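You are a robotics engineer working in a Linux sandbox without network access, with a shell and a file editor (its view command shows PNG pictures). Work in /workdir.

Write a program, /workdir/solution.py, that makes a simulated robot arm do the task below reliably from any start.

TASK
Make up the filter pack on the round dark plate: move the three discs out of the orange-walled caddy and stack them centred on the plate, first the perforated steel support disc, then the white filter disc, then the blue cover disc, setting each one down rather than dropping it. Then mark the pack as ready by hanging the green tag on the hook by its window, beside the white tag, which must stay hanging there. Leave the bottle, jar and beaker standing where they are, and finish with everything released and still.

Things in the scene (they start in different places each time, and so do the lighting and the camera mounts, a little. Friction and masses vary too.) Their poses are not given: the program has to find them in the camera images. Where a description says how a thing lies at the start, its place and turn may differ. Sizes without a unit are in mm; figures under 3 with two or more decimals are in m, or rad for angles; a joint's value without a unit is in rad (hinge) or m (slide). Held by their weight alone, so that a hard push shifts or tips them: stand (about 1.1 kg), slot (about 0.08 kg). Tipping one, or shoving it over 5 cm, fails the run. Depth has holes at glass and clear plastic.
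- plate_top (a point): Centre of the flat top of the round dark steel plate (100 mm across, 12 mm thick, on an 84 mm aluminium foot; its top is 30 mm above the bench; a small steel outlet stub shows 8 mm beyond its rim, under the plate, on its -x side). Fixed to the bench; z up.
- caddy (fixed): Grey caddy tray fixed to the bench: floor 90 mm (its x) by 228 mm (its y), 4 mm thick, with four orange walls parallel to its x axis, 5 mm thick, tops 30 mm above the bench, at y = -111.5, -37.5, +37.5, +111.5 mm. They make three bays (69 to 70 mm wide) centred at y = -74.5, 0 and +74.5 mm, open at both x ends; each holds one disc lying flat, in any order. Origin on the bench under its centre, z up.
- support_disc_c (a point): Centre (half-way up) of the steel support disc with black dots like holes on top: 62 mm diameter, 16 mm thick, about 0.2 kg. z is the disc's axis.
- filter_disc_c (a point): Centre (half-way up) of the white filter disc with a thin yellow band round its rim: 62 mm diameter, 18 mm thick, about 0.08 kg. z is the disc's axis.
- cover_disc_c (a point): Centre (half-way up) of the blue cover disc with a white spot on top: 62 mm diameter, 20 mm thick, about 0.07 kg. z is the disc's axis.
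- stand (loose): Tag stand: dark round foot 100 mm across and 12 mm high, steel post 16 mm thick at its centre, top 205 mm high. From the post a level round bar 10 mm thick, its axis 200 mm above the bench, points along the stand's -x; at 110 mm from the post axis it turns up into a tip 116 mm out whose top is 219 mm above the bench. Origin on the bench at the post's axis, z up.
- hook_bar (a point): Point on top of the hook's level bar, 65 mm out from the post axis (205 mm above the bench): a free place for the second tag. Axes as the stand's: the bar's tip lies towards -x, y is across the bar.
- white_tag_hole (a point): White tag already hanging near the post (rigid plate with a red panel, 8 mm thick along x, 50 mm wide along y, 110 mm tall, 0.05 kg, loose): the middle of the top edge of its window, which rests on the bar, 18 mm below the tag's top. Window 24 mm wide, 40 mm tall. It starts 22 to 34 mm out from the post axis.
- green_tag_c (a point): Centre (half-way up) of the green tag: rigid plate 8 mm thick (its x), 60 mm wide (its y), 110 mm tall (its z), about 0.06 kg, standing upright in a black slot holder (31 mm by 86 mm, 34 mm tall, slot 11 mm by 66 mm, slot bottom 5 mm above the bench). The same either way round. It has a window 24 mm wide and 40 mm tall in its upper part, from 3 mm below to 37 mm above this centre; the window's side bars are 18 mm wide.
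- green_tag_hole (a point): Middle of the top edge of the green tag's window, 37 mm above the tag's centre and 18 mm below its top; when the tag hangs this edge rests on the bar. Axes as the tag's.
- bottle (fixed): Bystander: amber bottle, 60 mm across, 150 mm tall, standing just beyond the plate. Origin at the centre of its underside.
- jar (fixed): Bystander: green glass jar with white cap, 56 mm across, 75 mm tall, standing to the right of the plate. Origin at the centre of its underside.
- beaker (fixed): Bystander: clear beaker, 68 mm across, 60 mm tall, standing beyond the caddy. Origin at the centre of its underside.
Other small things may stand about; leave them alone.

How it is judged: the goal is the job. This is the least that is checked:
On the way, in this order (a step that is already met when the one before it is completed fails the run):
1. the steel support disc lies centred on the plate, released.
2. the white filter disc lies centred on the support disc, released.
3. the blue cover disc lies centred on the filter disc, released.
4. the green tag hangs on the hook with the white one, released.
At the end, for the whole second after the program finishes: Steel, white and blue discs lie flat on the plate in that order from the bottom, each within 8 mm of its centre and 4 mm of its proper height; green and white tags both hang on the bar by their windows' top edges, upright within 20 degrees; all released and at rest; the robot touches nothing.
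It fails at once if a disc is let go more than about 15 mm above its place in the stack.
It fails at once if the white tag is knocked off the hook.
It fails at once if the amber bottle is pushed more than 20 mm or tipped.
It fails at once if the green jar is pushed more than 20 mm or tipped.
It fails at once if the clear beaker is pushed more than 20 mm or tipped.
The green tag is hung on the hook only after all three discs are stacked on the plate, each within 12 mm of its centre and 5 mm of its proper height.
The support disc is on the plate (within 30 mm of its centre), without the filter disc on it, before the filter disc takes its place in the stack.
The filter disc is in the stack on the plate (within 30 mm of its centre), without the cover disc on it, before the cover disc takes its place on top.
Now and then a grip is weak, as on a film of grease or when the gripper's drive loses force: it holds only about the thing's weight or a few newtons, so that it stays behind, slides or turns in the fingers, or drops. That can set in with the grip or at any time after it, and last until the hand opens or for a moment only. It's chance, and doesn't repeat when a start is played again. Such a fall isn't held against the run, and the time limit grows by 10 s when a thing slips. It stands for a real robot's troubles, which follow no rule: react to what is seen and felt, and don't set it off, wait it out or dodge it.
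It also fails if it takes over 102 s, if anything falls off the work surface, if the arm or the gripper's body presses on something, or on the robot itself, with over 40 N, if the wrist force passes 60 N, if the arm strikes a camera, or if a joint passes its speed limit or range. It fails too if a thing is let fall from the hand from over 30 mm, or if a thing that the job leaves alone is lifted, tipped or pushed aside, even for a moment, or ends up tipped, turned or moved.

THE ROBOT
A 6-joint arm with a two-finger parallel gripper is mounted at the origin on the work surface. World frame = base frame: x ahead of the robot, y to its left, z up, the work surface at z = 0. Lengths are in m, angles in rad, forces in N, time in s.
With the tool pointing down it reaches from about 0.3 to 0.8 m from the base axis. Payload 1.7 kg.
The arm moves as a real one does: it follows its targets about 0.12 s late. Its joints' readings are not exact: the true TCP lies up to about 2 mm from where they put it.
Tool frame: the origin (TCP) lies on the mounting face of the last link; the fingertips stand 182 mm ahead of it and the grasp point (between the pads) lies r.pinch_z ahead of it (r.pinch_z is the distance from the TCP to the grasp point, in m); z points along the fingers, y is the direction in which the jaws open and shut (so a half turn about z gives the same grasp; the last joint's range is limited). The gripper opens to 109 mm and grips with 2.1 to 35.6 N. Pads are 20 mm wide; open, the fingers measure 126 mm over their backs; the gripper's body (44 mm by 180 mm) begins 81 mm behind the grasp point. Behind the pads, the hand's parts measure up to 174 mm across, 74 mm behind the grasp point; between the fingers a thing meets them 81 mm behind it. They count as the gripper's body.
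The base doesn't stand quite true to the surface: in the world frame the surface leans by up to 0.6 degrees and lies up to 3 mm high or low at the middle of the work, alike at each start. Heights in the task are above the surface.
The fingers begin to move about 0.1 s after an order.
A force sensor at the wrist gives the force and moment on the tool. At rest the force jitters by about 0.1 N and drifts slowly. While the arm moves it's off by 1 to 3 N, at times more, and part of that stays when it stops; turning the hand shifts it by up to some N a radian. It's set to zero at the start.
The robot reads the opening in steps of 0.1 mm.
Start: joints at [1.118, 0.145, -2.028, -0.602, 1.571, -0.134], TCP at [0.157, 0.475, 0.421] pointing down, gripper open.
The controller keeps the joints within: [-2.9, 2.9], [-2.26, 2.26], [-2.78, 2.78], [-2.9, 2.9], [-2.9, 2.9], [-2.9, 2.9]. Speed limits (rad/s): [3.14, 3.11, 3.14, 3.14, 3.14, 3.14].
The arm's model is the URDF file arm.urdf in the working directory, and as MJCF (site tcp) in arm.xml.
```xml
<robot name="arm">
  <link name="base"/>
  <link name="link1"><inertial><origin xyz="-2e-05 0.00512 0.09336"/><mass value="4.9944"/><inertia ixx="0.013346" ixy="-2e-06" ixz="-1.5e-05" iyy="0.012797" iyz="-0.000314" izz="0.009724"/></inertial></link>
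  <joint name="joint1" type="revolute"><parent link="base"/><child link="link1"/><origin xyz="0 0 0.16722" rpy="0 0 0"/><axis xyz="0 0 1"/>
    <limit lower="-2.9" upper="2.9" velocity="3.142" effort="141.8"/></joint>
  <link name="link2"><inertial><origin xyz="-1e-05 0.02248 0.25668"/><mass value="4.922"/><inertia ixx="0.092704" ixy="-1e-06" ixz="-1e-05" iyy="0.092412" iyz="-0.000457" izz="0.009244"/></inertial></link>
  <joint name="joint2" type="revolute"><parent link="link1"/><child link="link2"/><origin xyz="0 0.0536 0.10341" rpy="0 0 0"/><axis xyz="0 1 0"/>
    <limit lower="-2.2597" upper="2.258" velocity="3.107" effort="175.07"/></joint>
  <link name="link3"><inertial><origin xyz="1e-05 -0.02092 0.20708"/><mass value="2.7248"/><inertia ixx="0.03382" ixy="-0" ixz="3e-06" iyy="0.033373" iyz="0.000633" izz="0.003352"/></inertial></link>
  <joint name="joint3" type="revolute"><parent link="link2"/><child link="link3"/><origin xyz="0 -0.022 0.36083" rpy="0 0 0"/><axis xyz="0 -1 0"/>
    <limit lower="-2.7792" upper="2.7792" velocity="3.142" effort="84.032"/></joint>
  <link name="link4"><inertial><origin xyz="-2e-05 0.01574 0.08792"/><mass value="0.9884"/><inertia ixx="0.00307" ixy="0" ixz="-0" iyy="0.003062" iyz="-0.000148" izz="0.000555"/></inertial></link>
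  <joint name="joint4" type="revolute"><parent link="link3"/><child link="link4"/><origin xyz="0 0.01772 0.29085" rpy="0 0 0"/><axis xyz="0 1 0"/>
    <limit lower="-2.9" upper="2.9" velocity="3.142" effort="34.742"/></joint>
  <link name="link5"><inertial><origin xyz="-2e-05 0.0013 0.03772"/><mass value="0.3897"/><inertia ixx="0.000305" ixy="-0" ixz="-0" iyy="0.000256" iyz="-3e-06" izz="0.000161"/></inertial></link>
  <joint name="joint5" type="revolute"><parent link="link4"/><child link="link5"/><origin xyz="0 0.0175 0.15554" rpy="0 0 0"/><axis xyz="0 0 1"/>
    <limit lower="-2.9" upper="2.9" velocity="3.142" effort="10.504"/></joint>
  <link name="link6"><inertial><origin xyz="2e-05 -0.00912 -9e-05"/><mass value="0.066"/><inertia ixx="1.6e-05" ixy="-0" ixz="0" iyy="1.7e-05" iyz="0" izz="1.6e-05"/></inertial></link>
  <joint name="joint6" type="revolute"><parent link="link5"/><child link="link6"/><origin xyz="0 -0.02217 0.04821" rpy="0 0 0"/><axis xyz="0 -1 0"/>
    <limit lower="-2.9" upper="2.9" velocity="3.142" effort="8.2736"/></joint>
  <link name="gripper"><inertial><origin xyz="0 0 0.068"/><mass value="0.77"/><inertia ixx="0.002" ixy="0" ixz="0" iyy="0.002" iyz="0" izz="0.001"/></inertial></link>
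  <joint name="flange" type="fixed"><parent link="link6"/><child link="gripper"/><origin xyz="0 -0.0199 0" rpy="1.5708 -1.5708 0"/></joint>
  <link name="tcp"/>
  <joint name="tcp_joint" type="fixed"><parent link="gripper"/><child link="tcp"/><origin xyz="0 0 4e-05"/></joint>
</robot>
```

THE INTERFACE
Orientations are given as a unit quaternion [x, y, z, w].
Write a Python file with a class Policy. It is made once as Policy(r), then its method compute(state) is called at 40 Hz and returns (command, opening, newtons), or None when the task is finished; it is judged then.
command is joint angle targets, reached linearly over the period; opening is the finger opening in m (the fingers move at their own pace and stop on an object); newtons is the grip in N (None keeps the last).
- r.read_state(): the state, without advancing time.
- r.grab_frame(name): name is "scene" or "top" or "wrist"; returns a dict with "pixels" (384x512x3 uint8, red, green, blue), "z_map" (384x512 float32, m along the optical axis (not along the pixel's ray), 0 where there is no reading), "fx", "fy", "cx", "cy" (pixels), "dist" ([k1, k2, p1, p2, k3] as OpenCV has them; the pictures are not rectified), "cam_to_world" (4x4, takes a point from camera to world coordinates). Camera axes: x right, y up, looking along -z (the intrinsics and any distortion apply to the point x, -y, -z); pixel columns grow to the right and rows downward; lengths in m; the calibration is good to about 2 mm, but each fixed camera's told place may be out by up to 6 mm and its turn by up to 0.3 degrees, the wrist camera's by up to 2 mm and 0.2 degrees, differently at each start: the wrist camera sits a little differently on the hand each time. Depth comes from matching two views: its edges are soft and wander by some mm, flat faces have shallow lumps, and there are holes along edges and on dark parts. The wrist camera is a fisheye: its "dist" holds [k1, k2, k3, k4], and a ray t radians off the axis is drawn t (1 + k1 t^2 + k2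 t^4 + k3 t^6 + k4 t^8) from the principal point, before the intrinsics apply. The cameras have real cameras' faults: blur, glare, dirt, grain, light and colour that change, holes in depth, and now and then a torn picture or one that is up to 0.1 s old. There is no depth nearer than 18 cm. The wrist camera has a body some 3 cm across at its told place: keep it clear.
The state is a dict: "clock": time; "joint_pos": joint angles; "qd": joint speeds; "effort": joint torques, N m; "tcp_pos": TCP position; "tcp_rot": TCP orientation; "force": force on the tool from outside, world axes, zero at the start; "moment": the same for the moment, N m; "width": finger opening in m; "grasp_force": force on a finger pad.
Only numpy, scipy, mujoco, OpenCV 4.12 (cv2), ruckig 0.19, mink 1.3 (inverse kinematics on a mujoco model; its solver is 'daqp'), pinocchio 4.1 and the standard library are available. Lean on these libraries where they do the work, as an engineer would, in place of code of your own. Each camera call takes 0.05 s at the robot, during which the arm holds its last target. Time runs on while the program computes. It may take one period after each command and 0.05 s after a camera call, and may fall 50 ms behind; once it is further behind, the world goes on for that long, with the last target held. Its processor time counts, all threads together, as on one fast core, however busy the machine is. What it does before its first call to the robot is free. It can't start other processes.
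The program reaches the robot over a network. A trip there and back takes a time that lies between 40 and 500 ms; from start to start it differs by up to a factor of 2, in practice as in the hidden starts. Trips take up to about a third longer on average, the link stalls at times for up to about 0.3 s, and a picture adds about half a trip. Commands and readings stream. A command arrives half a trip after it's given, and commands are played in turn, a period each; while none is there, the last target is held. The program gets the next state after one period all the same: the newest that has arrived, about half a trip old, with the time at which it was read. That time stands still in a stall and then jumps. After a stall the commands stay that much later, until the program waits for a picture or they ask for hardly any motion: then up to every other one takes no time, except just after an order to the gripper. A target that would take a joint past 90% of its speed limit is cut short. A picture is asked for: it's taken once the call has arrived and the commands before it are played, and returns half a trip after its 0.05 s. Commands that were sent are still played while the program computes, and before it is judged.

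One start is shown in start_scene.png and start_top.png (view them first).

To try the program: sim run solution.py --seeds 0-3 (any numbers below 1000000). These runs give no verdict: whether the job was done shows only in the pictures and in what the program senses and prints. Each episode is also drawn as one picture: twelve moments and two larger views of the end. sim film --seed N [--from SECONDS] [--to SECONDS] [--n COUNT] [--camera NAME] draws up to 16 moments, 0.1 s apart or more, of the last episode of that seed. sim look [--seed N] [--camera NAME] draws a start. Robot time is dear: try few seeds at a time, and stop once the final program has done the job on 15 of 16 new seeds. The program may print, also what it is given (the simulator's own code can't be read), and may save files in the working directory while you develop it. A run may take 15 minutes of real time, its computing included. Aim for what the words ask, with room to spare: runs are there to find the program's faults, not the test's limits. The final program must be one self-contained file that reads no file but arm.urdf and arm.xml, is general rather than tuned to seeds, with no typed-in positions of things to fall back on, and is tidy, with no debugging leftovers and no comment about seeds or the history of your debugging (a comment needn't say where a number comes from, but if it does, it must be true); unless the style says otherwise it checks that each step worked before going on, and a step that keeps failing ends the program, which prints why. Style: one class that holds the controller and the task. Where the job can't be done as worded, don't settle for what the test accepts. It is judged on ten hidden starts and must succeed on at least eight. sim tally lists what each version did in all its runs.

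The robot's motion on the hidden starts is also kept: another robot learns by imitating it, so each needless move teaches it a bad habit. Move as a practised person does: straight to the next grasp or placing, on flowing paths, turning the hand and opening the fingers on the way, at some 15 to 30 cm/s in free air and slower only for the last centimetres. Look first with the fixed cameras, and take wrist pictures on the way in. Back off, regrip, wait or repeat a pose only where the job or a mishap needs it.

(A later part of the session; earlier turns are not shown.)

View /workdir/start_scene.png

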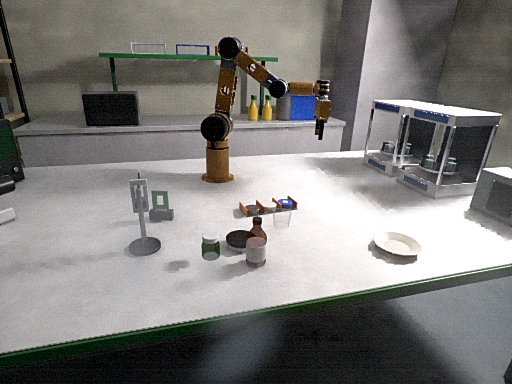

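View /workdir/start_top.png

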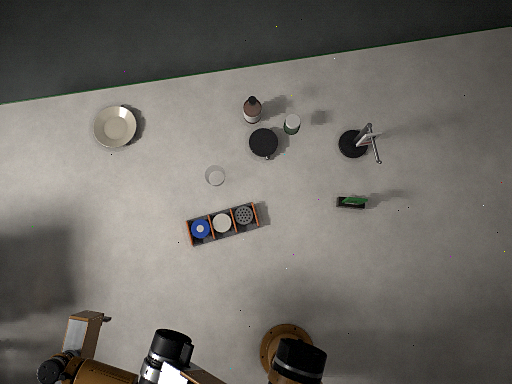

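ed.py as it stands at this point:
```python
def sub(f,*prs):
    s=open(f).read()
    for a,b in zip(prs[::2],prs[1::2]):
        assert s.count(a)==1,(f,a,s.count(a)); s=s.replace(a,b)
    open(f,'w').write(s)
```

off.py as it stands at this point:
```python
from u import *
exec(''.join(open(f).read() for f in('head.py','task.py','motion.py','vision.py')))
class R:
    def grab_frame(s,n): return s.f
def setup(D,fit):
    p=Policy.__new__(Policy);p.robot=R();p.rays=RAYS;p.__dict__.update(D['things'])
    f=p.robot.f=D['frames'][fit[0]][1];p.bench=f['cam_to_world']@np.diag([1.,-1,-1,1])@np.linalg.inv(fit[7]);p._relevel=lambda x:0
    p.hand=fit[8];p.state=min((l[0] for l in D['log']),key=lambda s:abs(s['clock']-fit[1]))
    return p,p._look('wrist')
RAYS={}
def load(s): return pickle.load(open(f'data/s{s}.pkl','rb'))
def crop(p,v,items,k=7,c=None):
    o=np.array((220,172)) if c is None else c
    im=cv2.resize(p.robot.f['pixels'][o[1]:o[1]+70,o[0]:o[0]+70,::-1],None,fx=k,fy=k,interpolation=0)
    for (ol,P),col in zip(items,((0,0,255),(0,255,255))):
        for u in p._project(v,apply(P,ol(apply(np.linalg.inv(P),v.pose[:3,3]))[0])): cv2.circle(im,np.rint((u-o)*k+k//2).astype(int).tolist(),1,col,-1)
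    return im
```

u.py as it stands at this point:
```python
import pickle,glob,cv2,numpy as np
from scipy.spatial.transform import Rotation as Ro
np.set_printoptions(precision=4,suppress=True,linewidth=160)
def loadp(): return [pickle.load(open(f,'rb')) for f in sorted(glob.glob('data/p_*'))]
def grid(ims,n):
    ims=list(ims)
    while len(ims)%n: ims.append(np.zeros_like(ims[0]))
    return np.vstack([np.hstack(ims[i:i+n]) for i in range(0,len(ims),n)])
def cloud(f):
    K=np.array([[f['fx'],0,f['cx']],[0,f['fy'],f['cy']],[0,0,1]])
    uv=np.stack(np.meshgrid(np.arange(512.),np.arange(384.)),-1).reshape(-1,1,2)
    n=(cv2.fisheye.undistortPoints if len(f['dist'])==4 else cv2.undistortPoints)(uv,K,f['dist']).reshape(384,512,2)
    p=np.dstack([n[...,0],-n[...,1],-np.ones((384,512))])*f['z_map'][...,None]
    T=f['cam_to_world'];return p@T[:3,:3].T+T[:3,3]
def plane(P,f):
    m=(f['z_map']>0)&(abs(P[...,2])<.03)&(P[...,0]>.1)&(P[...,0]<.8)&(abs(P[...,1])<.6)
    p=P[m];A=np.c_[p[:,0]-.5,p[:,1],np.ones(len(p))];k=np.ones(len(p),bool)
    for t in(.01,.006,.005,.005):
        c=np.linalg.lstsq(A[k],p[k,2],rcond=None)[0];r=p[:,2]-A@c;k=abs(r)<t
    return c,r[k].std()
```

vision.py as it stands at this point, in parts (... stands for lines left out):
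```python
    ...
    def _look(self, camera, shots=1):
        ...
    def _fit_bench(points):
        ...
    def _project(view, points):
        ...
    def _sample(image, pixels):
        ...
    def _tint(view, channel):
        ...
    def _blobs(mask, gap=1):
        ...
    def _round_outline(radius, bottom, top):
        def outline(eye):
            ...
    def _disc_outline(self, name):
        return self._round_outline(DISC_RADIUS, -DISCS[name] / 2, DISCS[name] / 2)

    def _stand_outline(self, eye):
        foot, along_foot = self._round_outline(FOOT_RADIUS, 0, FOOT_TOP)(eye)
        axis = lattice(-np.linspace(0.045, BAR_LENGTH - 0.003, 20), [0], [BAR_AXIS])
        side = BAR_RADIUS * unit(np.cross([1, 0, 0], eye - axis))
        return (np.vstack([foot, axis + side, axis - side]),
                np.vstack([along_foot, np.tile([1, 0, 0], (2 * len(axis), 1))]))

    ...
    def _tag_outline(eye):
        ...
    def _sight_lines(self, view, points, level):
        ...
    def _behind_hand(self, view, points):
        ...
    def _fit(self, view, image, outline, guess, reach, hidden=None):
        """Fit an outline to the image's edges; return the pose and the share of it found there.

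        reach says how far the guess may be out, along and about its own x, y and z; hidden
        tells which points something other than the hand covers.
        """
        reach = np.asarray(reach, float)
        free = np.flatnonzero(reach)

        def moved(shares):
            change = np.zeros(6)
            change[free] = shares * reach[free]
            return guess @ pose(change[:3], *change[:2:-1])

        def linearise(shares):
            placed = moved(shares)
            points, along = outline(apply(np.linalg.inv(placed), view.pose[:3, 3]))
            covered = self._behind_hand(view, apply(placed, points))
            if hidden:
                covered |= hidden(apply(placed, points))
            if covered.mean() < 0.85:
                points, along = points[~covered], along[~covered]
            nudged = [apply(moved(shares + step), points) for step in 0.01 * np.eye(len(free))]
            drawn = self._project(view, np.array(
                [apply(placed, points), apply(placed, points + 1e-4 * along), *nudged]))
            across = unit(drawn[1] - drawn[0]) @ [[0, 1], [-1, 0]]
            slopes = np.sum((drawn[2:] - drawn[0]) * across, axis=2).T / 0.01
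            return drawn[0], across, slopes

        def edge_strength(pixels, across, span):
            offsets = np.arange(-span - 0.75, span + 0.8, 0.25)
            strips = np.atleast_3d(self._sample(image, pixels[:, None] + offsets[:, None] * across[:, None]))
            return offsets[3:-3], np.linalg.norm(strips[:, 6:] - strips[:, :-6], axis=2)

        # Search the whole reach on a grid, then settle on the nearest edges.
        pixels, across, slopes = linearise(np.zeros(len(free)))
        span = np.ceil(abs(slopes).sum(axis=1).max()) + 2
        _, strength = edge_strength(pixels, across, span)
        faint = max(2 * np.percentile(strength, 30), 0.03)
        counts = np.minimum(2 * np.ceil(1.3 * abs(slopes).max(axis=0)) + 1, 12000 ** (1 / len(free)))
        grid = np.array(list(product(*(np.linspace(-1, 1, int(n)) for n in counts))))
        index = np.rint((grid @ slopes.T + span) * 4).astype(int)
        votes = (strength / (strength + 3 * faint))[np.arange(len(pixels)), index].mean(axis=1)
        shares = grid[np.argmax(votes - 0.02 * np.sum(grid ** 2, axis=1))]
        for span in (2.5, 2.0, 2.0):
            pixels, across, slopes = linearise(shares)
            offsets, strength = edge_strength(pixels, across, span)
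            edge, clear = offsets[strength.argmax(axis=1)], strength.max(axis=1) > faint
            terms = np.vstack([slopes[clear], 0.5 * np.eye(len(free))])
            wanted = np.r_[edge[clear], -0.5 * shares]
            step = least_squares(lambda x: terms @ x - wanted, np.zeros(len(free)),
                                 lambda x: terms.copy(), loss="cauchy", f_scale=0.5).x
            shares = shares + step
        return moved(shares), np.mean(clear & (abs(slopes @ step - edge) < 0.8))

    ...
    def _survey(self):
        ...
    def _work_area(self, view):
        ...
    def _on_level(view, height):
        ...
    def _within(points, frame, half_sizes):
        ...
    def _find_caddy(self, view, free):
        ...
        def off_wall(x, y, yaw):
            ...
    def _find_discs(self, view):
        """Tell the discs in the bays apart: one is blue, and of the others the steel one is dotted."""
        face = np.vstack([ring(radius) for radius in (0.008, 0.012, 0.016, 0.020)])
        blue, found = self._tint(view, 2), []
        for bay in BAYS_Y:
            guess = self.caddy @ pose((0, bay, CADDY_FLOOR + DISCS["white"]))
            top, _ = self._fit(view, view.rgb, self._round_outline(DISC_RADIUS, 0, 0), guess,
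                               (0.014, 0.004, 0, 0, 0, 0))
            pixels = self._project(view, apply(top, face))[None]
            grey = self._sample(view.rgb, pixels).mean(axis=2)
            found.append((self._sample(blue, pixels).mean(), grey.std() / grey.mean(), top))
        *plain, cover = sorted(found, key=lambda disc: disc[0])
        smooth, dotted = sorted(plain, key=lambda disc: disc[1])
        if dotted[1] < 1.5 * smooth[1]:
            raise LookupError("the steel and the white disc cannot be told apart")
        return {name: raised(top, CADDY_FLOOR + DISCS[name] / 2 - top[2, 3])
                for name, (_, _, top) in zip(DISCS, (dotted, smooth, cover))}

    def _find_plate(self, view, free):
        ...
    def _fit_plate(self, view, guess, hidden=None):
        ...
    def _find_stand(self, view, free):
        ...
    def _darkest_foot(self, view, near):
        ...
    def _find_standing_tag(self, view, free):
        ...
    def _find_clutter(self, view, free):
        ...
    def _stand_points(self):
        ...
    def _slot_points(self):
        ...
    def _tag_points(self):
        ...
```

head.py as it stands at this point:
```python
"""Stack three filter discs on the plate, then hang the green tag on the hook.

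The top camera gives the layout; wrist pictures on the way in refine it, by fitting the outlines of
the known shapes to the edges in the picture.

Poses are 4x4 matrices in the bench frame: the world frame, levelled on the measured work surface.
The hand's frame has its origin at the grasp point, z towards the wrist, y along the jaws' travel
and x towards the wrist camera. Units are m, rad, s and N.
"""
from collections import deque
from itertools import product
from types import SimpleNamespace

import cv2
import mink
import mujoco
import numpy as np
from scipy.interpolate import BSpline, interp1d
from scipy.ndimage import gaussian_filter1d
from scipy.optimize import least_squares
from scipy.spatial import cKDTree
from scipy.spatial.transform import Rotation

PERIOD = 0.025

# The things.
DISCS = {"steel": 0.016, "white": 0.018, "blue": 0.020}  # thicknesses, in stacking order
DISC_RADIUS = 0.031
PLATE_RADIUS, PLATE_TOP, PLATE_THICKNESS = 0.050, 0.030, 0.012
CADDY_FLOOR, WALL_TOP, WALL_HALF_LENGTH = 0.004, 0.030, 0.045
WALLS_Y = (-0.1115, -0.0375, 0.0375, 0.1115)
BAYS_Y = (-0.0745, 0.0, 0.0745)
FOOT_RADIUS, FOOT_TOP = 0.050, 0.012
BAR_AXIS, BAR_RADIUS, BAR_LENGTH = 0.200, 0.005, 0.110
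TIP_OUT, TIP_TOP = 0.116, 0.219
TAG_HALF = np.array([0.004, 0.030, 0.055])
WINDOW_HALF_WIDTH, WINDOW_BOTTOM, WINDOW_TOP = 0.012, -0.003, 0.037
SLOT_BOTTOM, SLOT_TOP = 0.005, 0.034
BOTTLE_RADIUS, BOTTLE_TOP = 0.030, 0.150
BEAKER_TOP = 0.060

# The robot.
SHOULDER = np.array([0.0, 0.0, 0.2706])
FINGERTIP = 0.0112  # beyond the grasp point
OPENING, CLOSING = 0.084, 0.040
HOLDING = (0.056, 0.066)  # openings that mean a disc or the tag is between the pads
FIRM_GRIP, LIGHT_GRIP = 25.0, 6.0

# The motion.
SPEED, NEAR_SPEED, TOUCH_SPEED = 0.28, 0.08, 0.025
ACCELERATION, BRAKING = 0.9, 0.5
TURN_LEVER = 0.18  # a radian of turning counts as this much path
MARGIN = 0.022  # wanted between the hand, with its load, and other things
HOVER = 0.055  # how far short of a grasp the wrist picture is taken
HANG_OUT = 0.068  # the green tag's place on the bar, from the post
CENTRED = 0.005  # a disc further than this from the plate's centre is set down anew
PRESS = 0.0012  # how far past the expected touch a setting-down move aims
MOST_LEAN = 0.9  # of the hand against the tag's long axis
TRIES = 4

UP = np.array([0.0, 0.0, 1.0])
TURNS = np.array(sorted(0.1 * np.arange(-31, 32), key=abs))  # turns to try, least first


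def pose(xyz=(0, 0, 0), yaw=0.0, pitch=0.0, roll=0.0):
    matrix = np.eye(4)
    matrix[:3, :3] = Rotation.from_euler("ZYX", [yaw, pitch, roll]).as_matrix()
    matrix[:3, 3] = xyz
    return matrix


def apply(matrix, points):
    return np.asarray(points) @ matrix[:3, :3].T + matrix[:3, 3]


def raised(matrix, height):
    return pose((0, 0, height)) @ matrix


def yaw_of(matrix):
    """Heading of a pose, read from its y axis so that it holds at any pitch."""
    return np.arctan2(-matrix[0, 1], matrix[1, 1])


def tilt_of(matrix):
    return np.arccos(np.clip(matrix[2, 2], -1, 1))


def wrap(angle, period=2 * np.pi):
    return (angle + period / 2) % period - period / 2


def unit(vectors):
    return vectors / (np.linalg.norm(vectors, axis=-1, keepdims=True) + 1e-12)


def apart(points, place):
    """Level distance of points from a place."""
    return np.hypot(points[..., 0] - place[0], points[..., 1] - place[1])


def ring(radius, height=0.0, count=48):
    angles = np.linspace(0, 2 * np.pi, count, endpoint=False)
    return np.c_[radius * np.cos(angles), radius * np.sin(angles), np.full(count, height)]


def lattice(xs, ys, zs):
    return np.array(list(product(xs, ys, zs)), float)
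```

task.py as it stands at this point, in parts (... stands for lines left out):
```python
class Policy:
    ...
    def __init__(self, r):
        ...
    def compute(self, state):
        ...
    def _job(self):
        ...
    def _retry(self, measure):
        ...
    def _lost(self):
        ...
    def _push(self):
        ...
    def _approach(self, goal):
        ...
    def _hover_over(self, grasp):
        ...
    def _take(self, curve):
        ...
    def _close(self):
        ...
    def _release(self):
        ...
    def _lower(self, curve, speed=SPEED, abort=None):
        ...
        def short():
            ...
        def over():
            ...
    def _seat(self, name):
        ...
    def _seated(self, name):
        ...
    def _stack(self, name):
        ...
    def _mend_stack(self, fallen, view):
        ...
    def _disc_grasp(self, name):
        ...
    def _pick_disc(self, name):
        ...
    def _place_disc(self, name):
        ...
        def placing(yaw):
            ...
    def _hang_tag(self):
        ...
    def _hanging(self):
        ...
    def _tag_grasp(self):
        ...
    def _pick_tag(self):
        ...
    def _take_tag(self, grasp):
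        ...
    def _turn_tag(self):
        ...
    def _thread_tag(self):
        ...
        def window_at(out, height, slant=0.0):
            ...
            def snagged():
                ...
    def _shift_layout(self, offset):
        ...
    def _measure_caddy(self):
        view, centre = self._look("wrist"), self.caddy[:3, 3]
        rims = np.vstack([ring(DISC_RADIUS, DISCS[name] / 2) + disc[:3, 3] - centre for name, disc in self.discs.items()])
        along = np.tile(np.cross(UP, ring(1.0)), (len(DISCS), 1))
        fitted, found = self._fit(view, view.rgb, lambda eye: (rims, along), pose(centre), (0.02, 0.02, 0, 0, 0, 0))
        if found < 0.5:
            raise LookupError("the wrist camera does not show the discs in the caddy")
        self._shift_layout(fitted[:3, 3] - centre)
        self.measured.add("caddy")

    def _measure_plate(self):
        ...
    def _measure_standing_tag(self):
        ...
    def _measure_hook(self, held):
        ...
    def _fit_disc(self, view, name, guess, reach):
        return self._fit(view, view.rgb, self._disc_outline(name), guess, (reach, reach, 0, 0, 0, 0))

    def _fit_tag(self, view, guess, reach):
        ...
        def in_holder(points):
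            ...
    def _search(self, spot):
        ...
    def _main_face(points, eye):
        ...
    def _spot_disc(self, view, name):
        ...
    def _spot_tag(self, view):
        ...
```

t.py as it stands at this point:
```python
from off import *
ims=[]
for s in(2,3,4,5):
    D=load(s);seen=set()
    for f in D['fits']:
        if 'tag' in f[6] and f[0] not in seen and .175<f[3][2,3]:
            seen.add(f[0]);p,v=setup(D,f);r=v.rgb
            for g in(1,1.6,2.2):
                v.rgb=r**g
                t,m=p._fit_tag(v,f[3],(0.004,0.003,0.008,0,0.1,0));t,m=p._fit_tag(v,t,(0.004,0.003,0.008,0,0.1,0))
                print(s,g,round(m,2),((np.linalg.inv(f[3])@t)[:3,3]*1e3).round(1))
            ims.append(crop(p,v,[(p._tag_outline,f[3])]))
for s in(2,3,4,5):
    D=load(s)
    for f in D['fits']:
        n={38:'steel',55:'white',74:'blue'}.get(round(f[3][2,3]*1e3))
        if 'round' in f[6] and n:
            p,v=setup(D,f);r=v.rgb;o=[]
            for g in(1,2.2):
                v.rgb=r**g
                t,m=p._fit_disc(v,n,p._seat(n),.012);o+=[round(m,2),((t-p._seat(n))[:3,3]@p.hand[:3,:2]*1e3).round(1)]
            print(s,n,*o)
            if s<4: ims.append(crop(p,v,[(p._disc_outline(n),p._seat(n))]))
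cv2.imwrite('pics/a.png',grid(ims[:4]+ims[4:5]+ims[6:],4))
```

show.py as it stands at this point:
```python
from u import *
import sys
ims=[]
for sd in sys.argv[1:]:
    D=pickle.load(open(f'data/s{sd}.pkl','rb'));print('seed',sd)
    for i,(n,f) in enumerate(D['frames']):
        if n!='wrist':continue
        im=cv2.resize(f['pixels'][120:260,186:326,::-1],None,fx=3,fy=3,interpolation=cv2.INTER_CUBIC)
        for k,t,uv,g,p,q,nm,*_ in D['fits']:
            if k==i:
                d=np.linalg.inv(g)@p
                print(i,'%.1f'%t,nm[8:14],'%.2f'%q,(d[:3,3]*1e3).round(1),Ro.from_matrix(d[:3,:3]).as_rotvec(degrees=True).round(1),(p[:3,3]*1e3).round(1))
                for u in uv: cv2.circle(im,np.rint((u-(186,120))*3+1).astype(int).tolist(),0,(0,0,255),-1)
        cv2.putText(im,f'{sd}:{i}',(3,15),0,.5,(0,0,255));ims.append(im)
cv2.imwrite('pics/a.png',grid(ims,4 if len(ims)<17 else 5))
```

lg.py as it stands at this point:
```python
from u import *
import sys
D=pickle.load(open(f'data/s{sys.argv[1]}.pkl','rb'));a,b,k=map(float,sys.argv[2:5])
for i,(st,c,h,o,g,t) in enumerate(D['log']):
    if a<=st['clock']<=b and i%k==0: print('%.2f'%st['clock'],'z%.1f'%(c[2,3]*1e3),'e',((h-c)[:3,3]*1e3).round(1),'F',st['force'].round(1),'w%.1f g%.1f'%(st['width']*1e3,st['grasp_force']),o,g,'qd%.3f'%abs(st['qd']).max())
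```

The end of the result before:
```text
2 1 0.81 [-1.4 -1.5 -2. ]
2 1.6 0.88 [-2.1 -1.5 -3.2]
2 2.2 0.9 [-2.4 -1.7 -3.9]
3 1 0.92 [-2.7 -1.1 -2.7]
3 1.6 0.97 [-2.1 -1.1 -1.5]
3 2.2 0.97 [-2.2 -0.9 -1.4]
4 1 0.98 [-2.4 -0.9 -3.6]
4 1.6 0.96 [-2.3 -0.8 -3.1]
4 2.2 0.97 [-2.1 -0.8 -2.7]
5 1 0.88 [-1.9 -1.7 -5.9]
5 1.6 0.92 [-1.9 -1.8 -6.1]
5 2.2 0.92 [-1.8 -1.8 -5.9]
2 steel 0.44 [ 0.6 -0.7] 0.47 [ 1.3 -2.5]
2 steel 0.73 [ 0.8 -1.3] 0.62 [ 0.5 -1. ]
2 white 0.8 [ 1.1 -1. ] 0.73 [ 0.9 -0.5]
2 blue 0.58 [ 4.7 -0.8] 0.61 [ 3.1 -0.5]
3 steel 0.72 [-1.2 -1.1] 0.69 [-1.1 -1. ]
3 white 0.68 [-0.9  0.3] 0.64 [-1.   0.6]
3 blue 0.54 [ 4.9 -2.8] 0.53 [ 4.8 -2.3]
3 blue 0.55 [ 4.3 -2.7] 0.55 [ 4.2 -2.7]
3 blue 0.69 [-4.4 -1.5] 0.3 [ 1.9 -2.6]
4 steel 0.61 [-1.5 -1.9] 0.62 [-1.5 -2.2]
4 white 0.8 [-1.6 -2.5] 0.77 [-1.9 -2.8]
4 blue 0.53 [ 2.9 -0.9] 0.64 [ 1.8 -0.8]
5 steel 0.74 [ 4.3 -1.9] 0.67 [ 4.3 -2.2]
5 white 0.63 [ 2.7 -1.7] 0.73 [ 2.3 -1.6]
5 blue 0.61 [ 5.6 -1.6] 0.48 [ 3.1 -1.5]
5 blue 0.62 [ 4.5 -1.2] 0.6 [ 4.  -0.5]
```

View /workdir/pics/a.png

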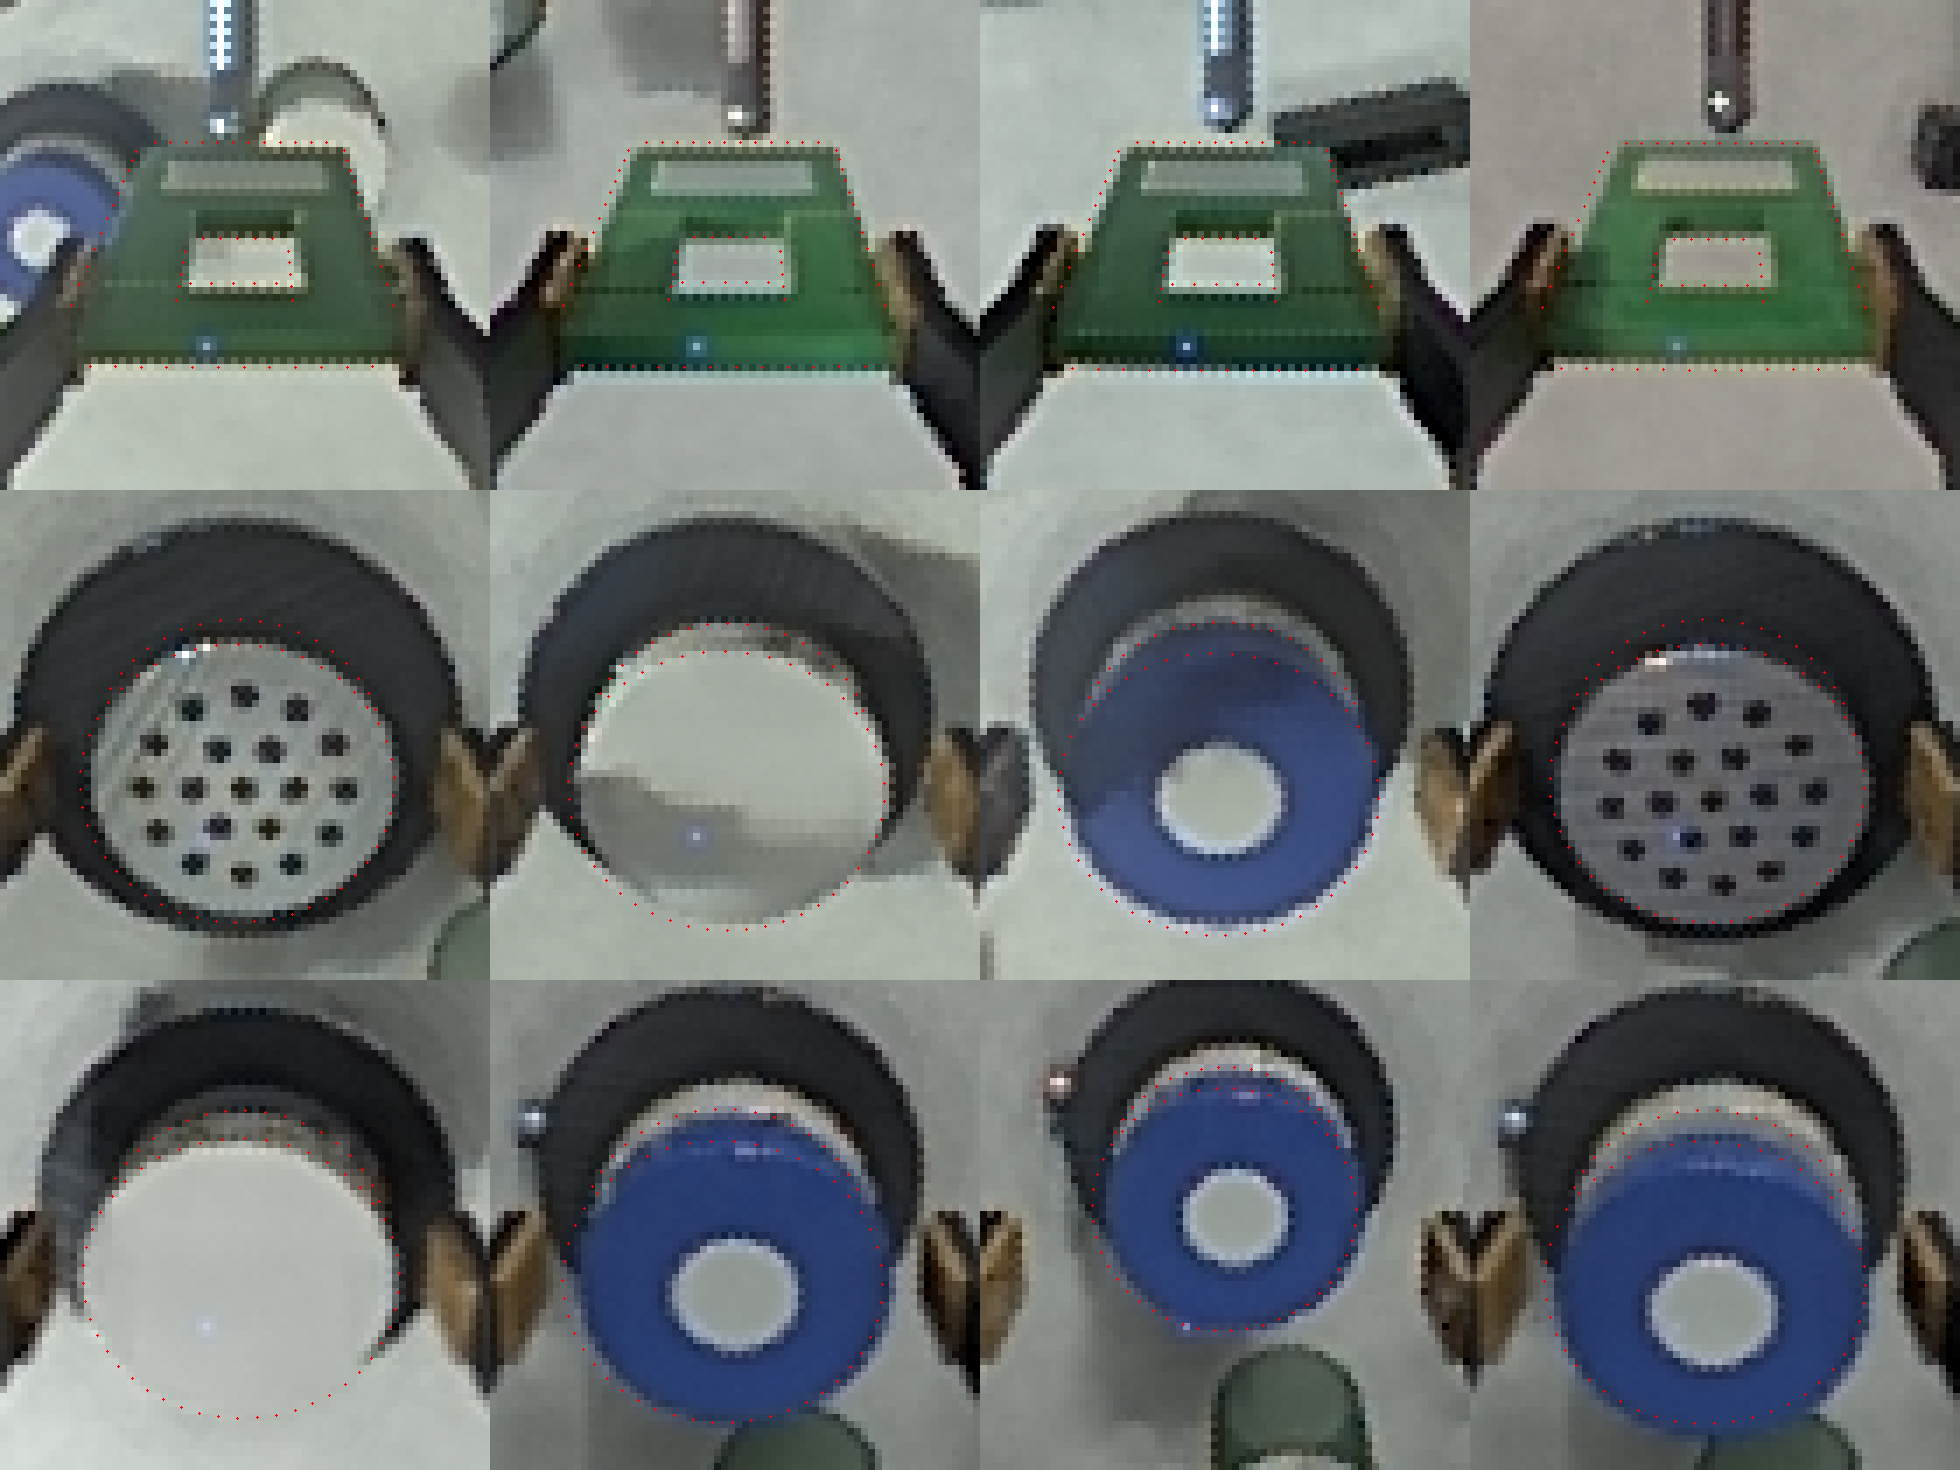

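```bash
cd /workdir; python - <<'E'
from ed import sub
sub('vision.py','''        for span in (2.5, 2.0, 2.0):
            pixels, across, slopes = linearise(shares)
            offsets, strength = edge_strength(pixels, across, span)
            edge, clear = offsets[strength.argmax(axis=1)], strength.max(axis=1) > faint
            terms = np.vstack([slopes[clear], 0.5 * np.eye(len(free))])
            wanted = np.r_[edge[clear], -0.5 * shares]
            step = least_squares(lambda x: terms @ x - wanted, np.zeros(len(free)),
                                 lambda x: terms.copy(), loss="cauchy", f_scale=0.5).x
            shares = shares + step
''','''        for span in (2.5, 2.0, 2.0):
            pixels, across, slopes = linearise(shares)
            offsets, strength = edge_strength(pixels, across, span)
            edge, clear = offsets[strength.argmax(axis=1)], strength.max(axis=1) > faint
            slopes = np.c_[slopes, np.ones(len(edge))]  # blur and rounded corners shift all edges inwards
            terms = np.vstack([slopes[clear], 0.5 * np.eye(len(free) + 1)])
            wanted = np.r_[edge[clear], -0.5 * shares, 0]
            step = least_squares(lambda x: terms @ x - wanted, np.zeros(len(free) + 1),
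                                 lambda x: terms.copy(), loss="soft_l1", f_scale=0.3).x
            shares = shares + step[:-1]
''',"np.tile([1, 0, 0], (2 * len(axis), 1))","np.repeat([[1, 0, 0], [-1, 0, 0]], len(axis), axis=0)",
"return self._round_outline(DISC_RADIUS, -DISCS[name] / 2, DISCS[name] / 2)","return self._round_outline(DISC_RADIUS - ROUNDING, -DISCS[name] / 2, DISCS[name] / 2)",
"self._round_outline(DISC_RADIUS, 0, 0)","self._round_outline(DISC_RADIUS - ROUNDING, 0, 0)",
"        return moved(shares), np","        self.SW=step[-1]\n        return moved(shares), np")
sub('head.py',"DISC_RADIUS = 0.031\n","DISC_RADIUS = 0.031\nROUNDING = 0.001  # by which a disc's rounded rim looks smaller\n")
sub('task.py',"ring(DISC_RADIUS, DISCS[name] / 2) + disc","ring(DISC_RADIUS - ROUNDING, DISCS[name] / 2) + disc")
E
cat > t.py <<'E'
from off import *
for s in(2,3,4,5):
    D=load(s);seen=set()
    for f in D['fits']:
        if f[0] in seen: continue
        seen.add(f[0]);p,v=setup(D,f);r=v.rgb
        n={38:'steel',55:'white',74:'blue'}.get(round(f[3][2,3]*1e3))
        def pr(l,fn,g0):
            o=[]
            for g in(1,1.6):
                v.rgb=r**g;t,m=fn();o+=['|',round(m,2),((t-g0)[:3,3]@p.hand[:3,:3]*1e3).round(1),round(p.SW,2)]
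            print(s,l,*o)
        if 'tag' in f[6]: pr('tag%.2f'%f[3][2,3],lambda:p._fit_tag(v,f[4],(0.004,0.003,0.008,0,0,0.05)),f[4])
        if 'stand' in f[6]:
            pr('stand',lambda:p._fit(v,np.sqrt(v.rgb),p._stand_outline,f[3],(.01,.01,0,0,0,.08)),f[4])
            g=[x for x in D['fits'] if x[0]==f[0]][1][3]
            pr('held',lambda:p._fit_tag(v,g,(0.004,0.003,0.008,0,0.1,0)),g)
        if 'round' in f[6] and n: pr(n,lambda:p._fit_disc(v,n,p._seat(n),.012),p._seat(n))
        elif 'round' in f[6]:
            pr('plate',lambda:p._fit_plate(v,f[3],lambda points: np.minimum(*(apart(p._sight_lines(v, points, level), (0, 0)) for level in (0, -0.015))) < DISC_RADIUS + 0.003),f[4])
            g=p.hand@pose((0,0,-.0072));pr('inhand',lambda:p._fit_disc(v,'steel',g,.008),g)
E
python t.py
```

```text
2 plate | 0.95 [ 1.3 -0.2 -0. ] -0.63 | 0.9 [ 1.3 -0.2 -0. ] -0.59
2 inhand | 0.56 [ 0.7 -0.7  0. ] -0.28 | 0.45 [ 0.6 -0.5 -0. ] -0.34
2 steel | 0.66 [ 0.7 -1.2  0. ] -0.18 | 0.69 [ 0.8 -1.2  0. ] -0.26
2 steel | 0.83 [ 0.9 -1.5  0. ] -0.02 | 0.8 [ 0.9 -1.5  0. ] -0.1
2 white | 0.81 [ 1.3 -0.8  0. ] 0.3 | 0.79 [ 1.1 -0.8  0. ] 0.25
2 blue | 0.86 [ 4.2 -0.7 -0. ] 1.15 | 0.72 [ 3.8 -0.5 -0. ] 1.08
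2 tag0.06 | 0.84 [-1.4  0.1 -4.6] 0.26 | 0.84 [-1.6  0.2 -5. ] 0.29
2 stand | 0.74 [-1.6  0.1 -0. ] -0.32 | 0.73 [-1.5  0.2 -0. ] -0.29
2 held | 0.88 [-0.6 -1.8 -0.2] -0.49 | 0.91 [-0.7 -1.8 -0.2] -0.42
2 tag0.16 | 0.72 [ 1.2 -0.2  3.4] -0.2 | 0.8 [ 0.8 -0.1  2.1] -0.09
3 plate | 0.92 [ 1.2 -0.1 -0. ] -0.5 | 0.95 [ 1.4  0.  -0. ] -0.55
3 inhand | 0.82 [ 0.1 -0.5  0. ] 0.33 | 0.69 [-0.1 -0.5 -0. ] 0.15
3 steel | 0.67 [-1.5 -1.1  0. ] 0.33 | 0.67 [-1.5 -1.1  0. ] 0.25
3 white | 0.67 [-0.9  0.1 -0. ] 0.59 | 0.63 [-1.1  0.1 -0. ] 0.53
3 blue | 0.62 [ 0.6 -2.5 -0. ] 0.8 | 0.58 [ 1.3 -2.7 -0. ] 1.11
3 blue | 0.88 [ 2.7 -2.4  0. ] 1.37 | 0.86 [ 2.6 -2.4  0. ] 1.35
3 blue | 0.8 [-4.1 -1.3 -0. ] 0.39 | 0.73 [-4.  -1.3 -0. ] 0.38
3 tag0.06 | 0.84 [-2.9  0.3 -8.9] 0.69 | 0.85 [ -3.5   0.3 -10.4] 0.67
3 stand | 0.68 [-1.4  0.3  0. ] -0.37 | 0.68 [-2.   0.4  0. ] -0.43
3 held | 0.97 [-0.5 -1.2  1.8] -0.45 | 0.97 [-1.1 -1.1  0.5] -0.37
3 tag0.16 | 0.92 [ 1.2 -0.2  3.2] -0.18 | 0.92 [ 1.3 -0.1  3.9] -0.15
4 plate | 0.97 [ 1.3  0.  -0. ] -0.53 | 0.97 [ 1.2  0.1 -0. ] -0.49
4 inhand | 0.76 [ 0.  -1.2  0. ] 0.48 | 0.69 [-0.1 -1.3  0. ] 0.43
4 steel | 0.68 [-1.6 -1.6  0. ] 0.3 | 0.6 [-1.8 -1.6  0. ] 0.09
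4 white | 0.79 [-1.5 -2.5  0. ] 0.61 | 0.82 [-1.7 -2.6  0. ] 0.46
4 blue | 0.64 [ 1.8 -0.8  0. ] 0.43 | 0.67 [ 1.8 -0.7  0. ] 0.53
4 tag0.06 | 0.85 [-1.6  0.3 -5.3] 0.36 | 0.86 [-2.3  0.4 -6.9] 0.38
4 stand | 0.6 [-1.1  0.9 -0. ] -0.36 | 0.6 [-1.2  0.8 -0. ] -0.35
4 held | 0.97 [-0.9 -0.9 -0.6] -0.43 | 0.97 [-1.3 -0.9 -1.2] -0.28
4 tag0.16 | 0.88 [ 1.3 -0.2  3.9] -0.23 | 0.86 [ 1.1 -0.4  4.2] -0.08
5 plate | 0.95 [ 1.6 -0.1 -0. ] -0.72 | 0.9 [ 1.6 -0.2 -0. ] -0.68
5 inhand | 0.65 [ 4.3 -1.8  0. ] 0.39 | 0.56 [ 4.2 -1.6  0. ] 0.29
5 steel | 0.62 [ 4.1 -1.7  0. ] 0.15 | 0.62 [ 4.1 -1.7  0. ] 0.07
5 white | 0.64 [ 2.9 -1.9 -0. ] 0.61 | 0.77 [ 2.6 -1.7 -0. ] 0.43
5 blue | 0.61 [ 3.5 -1.7  0. ] 0.82 | 0.57 [ 3.  -1.5  0. ] 0.7
5 blue | 0.73 [ 3.8 -1.4  0. ] 0.84 | 0.66 [ 4.1 -1.  -0. ] 0.83
5 tag0.06 | 0.9 [-3.   0.3 -8.8] 0.5 | 0.9 [ -3.7   0.3 -10.7] 0.55
5 stand | 0.78 [-0.4  0.5 -0. ] -0.2 | 0.78 [-0.4  0.3 -0. ] -0.16
5 held | 0.95 [ 0.6 -2.   3.7] -0.59 | 0.93 [ 0.3 -2.1  3.1] -0.5
5 tag0.16 | 0.89 [ 1.8 -0.   5. ] -0.29 | 0.92 [ 2.6 -0.1  6.3] -0.26
```

```bash
cd /workdir; python - <<'E'
from ed import sub
sub('task.py','''        return self._fit(view, view.rgb, self._disc_outline(name), guess, (reach, reach, 0, 0, 0, 0))
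''','''        image = self._tint(view, 2) if name == "blue" else view.rgb
        return self._fit(view, image, self._disc_outline(name), guess, (reach, reach, 0, 0, 0, 0))
''')
E
cat > t.py <<'E'
from off import *
ims=[]
for s in(2,3,4,5):
    D=load(s);f=D['fits'][0];p,v=setup(D,f);b=p.bench;h=p.hand
    fr=iter(D['frames']);p.robot.grab_frame=lambda n:next(fr)[1];p.hand=pose((.157,.475,.25));p._survey();del p.robot.grab_frame
    p.hand=h;p.measured=set();c=p.caddy;p._measure_caddy();print(s,'shift',(p.caddy-c)[:2,3]*1e3,(f[4]-f[3])[:2,3]*1e3,p.SW,'cam',(np.linalg.inv(h)@v.pose)[:3,3])
    for n,d in p.discs.items():
        t,m=p._fit_disc(v,n,d,.005);print('  ',n,round(m,2),((t-d)[:3,3]@h[:3,:2]*1e3).round(1),round(p.SW,2),apply(np.linalg.inv(p.caddy),d[:3,3]))
    ims.append(crop(p,v,[(p._disc_outline(n),p.discs[n]) for n in('steel','white')],c=np.array((220,150))))
    for f in D['fits']:
        if 'round' in f[6] and round(f[3][2,3]*1e3)==74:
            p,v=setup(D,f);t,m=p._fit_disc(v,'blue',p._seat('blue'),.012);print('  placed',round(m,2),((t-p.plate)[:3,3]@p.hand[:3,:2]*1e3).round(1),round(p.SW,2))
        if 'stand' in f[6]:
            p,v=setup(D,f);g=[x for x in D['fits'] if x[0]==f[0]][1][3];t,m=p._fit_tag(v,g,(0,.003,.008,0,.1,0));print('  tag',round(m,2),((t-g)[:3,3]@p.hand[:3,:3]*1e3).round(1))
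cv2.imwrite('pics/a.png',grid(ims,4))
E
python t.py
cat > sm.py <<'E'
from u import *
import sys
for sd in sys.argv[1:]:
    D=pickle.load(open(f'data/s{sd}.pkl','rb'));L=D['log'];print('seed',sd,'maxcpu %.2f'%max(l[5] for l in L));z=0
    for a,b in zip(L,L[1:]):
        z=max(z,b[1][2,3])
        if a[3]!=b[3]:
            st=b[0];print('  %.1f'%st['clock'],'open ' if b[3]>a[3] else 'close','z %.1f / %.1f'%(b[1][2,3]*1e3,b[2][2,3]*1e3),'yaw %.2f'%np.arctan2(-b[1][0,1],b[1][1,1]),'F',st['force'].round(1),'w%.1f g%.1f'%(st['width']*1e3,st['grasp_force']),'peak z %.0f'%(z*1e3));z=0
E
python sm.py 2 3 4 5
```

View /workdir/pics/a.png

```text
2 shift [-6.9309 -0.6513] [-7.059  -0.8173] 0.24540418240009046 cam [ 0.08   -0.0048  0.1527]
   steel 0.79 [0.9 0. ] -0.01 [-0.0028  0.0005  0.012 ]
   white 1.0 [-1.  -0.2] 0.33 [0.0056 0.0762 0.013 ]
   blue 0.47 [ 4.3 -1. ] 0.37 [-0.0055 -0.0732  0.014 ]
  placed 0.71 [ 1.8 -0.6] -0.11
  tag 0.88 [-0.  -1.8  1.3]
3 shift [0.5458 7.4726] [0.4707 7.2548] 0.4503311306557 cam [ 0.0799 -0.0047  0.153 ]
   steel 0.79 [0.1 0.3] 0.27 [ 0.0035 -0.076   0.012 ]
   white 0.82 [0.  0.2] 0.38 [-0.0024  0.0752  0.013 ]
   blue 0.69 [-1.6 -0.8] 1.26 [-0.0008 -0.0002  0.014 ]
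  placed 0.67 [-0.7 -2.3] 0.38
  placed 0.67 [-0.2 -2. ] 0.51
  placed 0.83 [-4.3 -1.5] 0.44
  tag 0.97 [ 0.  -1.2  3. ]
4 shift [2.9411 3.0464] [3.3564 2.683 ] 0.5386908671602072 cam [ 0.0797 -0.0047  0.1529]
   steel 0.76 [-0.2 -0.7] 0.26 [-0.0003  0.0022  0.012 ]
   white 0.43 [-4.7 -0.6] 0.55 [ 0.0044 -0.0735  0.013 ]
   blue 0.94 [-0.1  2.2] 1.8 [0.013  0.0769 0.014 ]
  placed 0.51 [ 2.2 -1. ] 0.15
  tag 0.97 [-0.  -0.9  1.3]
5 shift [2.5697 3.6223] [2.3455 3.3831] 0.30834906761701397 cam [ 0.08   -0.0049  0.1529]
   steel 0.77 [ 1.6 -4.9] 0.2 [-0.013  -0.0739  0.012 ]
   white 1.0 [-0.1 -0.1] 0.39 [-0.0015  0.0016  0.013 ]
   blue 0.73 [0.  0.5] 1.55 [-0.0012  0.0738  0.014 ]
  placed 0.45 [ 3.  -2.1] 0.49
  placed 0.47 [ 2.7 -2.1] 0.51
  tag 0.92 [ 0. -2.  3.]
seed 2 maxcpu 0.22
  4.2 close z 19.2 / 24.1 yaw 0.94 F [-0.2  0.2  0.1] w84.0 g0.0 peak z 249
  8.1 open  z 44.0 / 45.0 yaw 0.94 F [-1.1  0.1  4. ] w61.4 g25.0 peak z 103
  12.4 close z 19.2 / 27.8 yaw 0.94 F [-0.  -0.1  0.1] w84.0 g0.0 peak z 141
  15.5 open  z 60.0 / 62.5 yaw 0.14 F [-2.8  1.3  5.5] w61.4 g25.0 peak z 102
  18.2 close z 19.2 / 25.0 yaw 0.94 F [ 0.2 -0.5 -0.4] w84.0 g0.0 peak z 95
  21.4 open  z 78.0 / 79.9 yaw -0.56 F [-2.   0.7  6.7] w61.5 g25.0 peak z 118
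  25.5 close z 96.0 / 103.3 yaw 0.25 F [-0.6 -0.3 -0.3] w84.0 g0.0 peak z 162
  30.9 open  z 203.5 / 205.3 yaw -0.11 F [-0.2 -0.3 -0.5] w59.8 g25.0 peak z 234
seed 3 maxcpu 0.25
  3.8 close z 19.2 / 19.9 yaw 1.28 F [ 0.2  0.2 -0.6] w84.0 g0.0 peak z 249
  7.3 open  z 44.0 / 45.1 yaw 1.28 F [-3.1  0.1  6.2] w61.4 g25.0 peak z 103
  10.2 close z 19.2 / 20.5 yaw 1.28 F [-0.1 -0.4 -0.8] w84.0 g0.0 peak z 81
  14.0 open  z 60.0 / 61.8 yaw -1.02 F [-2.1 -0.4  6.8] w61.5 g25.0 peak z 102
  17.4 close z 19.2 / 21.7 yaw 1.28 F [-0.4 -0.3 -0.6] w84.0 g0.0 peak z 95
  20.3 open  z 78.0 / 80.2 yaw 1.78 F [-2.2  0.5  5.3] w61.5 g25.0 peak z 118
  23.1 close z 79.5 / 81.6 yaw 0.98 F [ 0.4 -0.2 -0.8] w84.0 g0.0 peak z 118
  25.5 open  z 78.0 / 79.2 yaw 1.78 F [-1.2 -0.1  1.3] w61.5 g25.0 peak z 135
  30.1 close z 96.0 / 98.9 yaw -0.02 F [ 0.   0.1 -0.7] w84.0 g0.0 peak z 162
  35.0 open  z 202.2 / 203.9 yaw 0.24 F [-0.7  0.2  1.7] w59.8 g25.0 peak z 230
seed 4 maxcpu 0.18
  3.9 close z 19.2 / 20.2 yaw 1.38 F [-0.1  0.5 -0.6] w84.0 g0.0 peak z 249
  7.6 open  z 44.0 / 45.1 yaw 1.38 F [-2.   0.1  5.7] w61.5 g25.0 peak z 103
  9.8 close z 19.2 / 21.6 yaw 1.38 F [-0.  -0.2 -0.2] w84.0 g0.0 peak z 81
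  12.3 open  z 60.0 / 62.0 yaw 2.18 F [-1.9  0.4  9. ] w61.5 g25.0 peak z 102
  15.2 close z 19.2 / 21.2 yaw 1.38 F [ 0.1  0.1 -0.7] w84.0 g0.0 peak z 95
  18.3 open  z 78.0 / 80.1 yaw 0.18 F [-0.6  0.7  3.9] w61.5 g25.0 peak z 118
  22.0 close z 96.0 / 97.6 yaw 0.22 F [ 0.6  1.4 -0.4] w84.0 g0.0 peak z 183
  26.8 open  z 201.6 / 203.6 yaw -0.01 F [-0.5  1.   2.1] w59.8 g25.0 peak z 232
seed 5 maxcpu 0.31
  4.0 close z 19.2 / 26.1 yaw 0.99 F [1.  0.1 0.3] w84.0 g0.0 peak z 249
  7.5 open  z 44.0 / 45.2 yaw 0.99 F [-0.2  0.1  0.6] w61.4 g25.0 peak z 103
  10.1 close z 19.2 / 23.0 yaw 0.99 F [0.1 0.  0.2] w84.0 g0.0 peak z 106
  12.8 open  z 60.0 / 62.4 yaw 0.59 F [-1.7  0.2  6.9] w61.5 g25.0 peak z 102
  15.5 close z 19.2 / 21.2 yaw 0.99 F [-0.2  0.3 -0.5] w84.0 g0.0 peak z 95
  18.5 open  z 78.0 / 80.1 yaw 0.19 F [-1.  -0.6  4.6] w61.5 g25.0 peak z 118
  24.1 close z 96.0 / 99.2 yaw -0.06 F [ 0.7 -0.1 -0.3] w84.0 g0.0 peak z 276
  29.5 open  z 205.7 / 207.6 yaw 0.10 F [ 0.4 -0.5 -0.5] w59.8 g25.0 peak z 236
```

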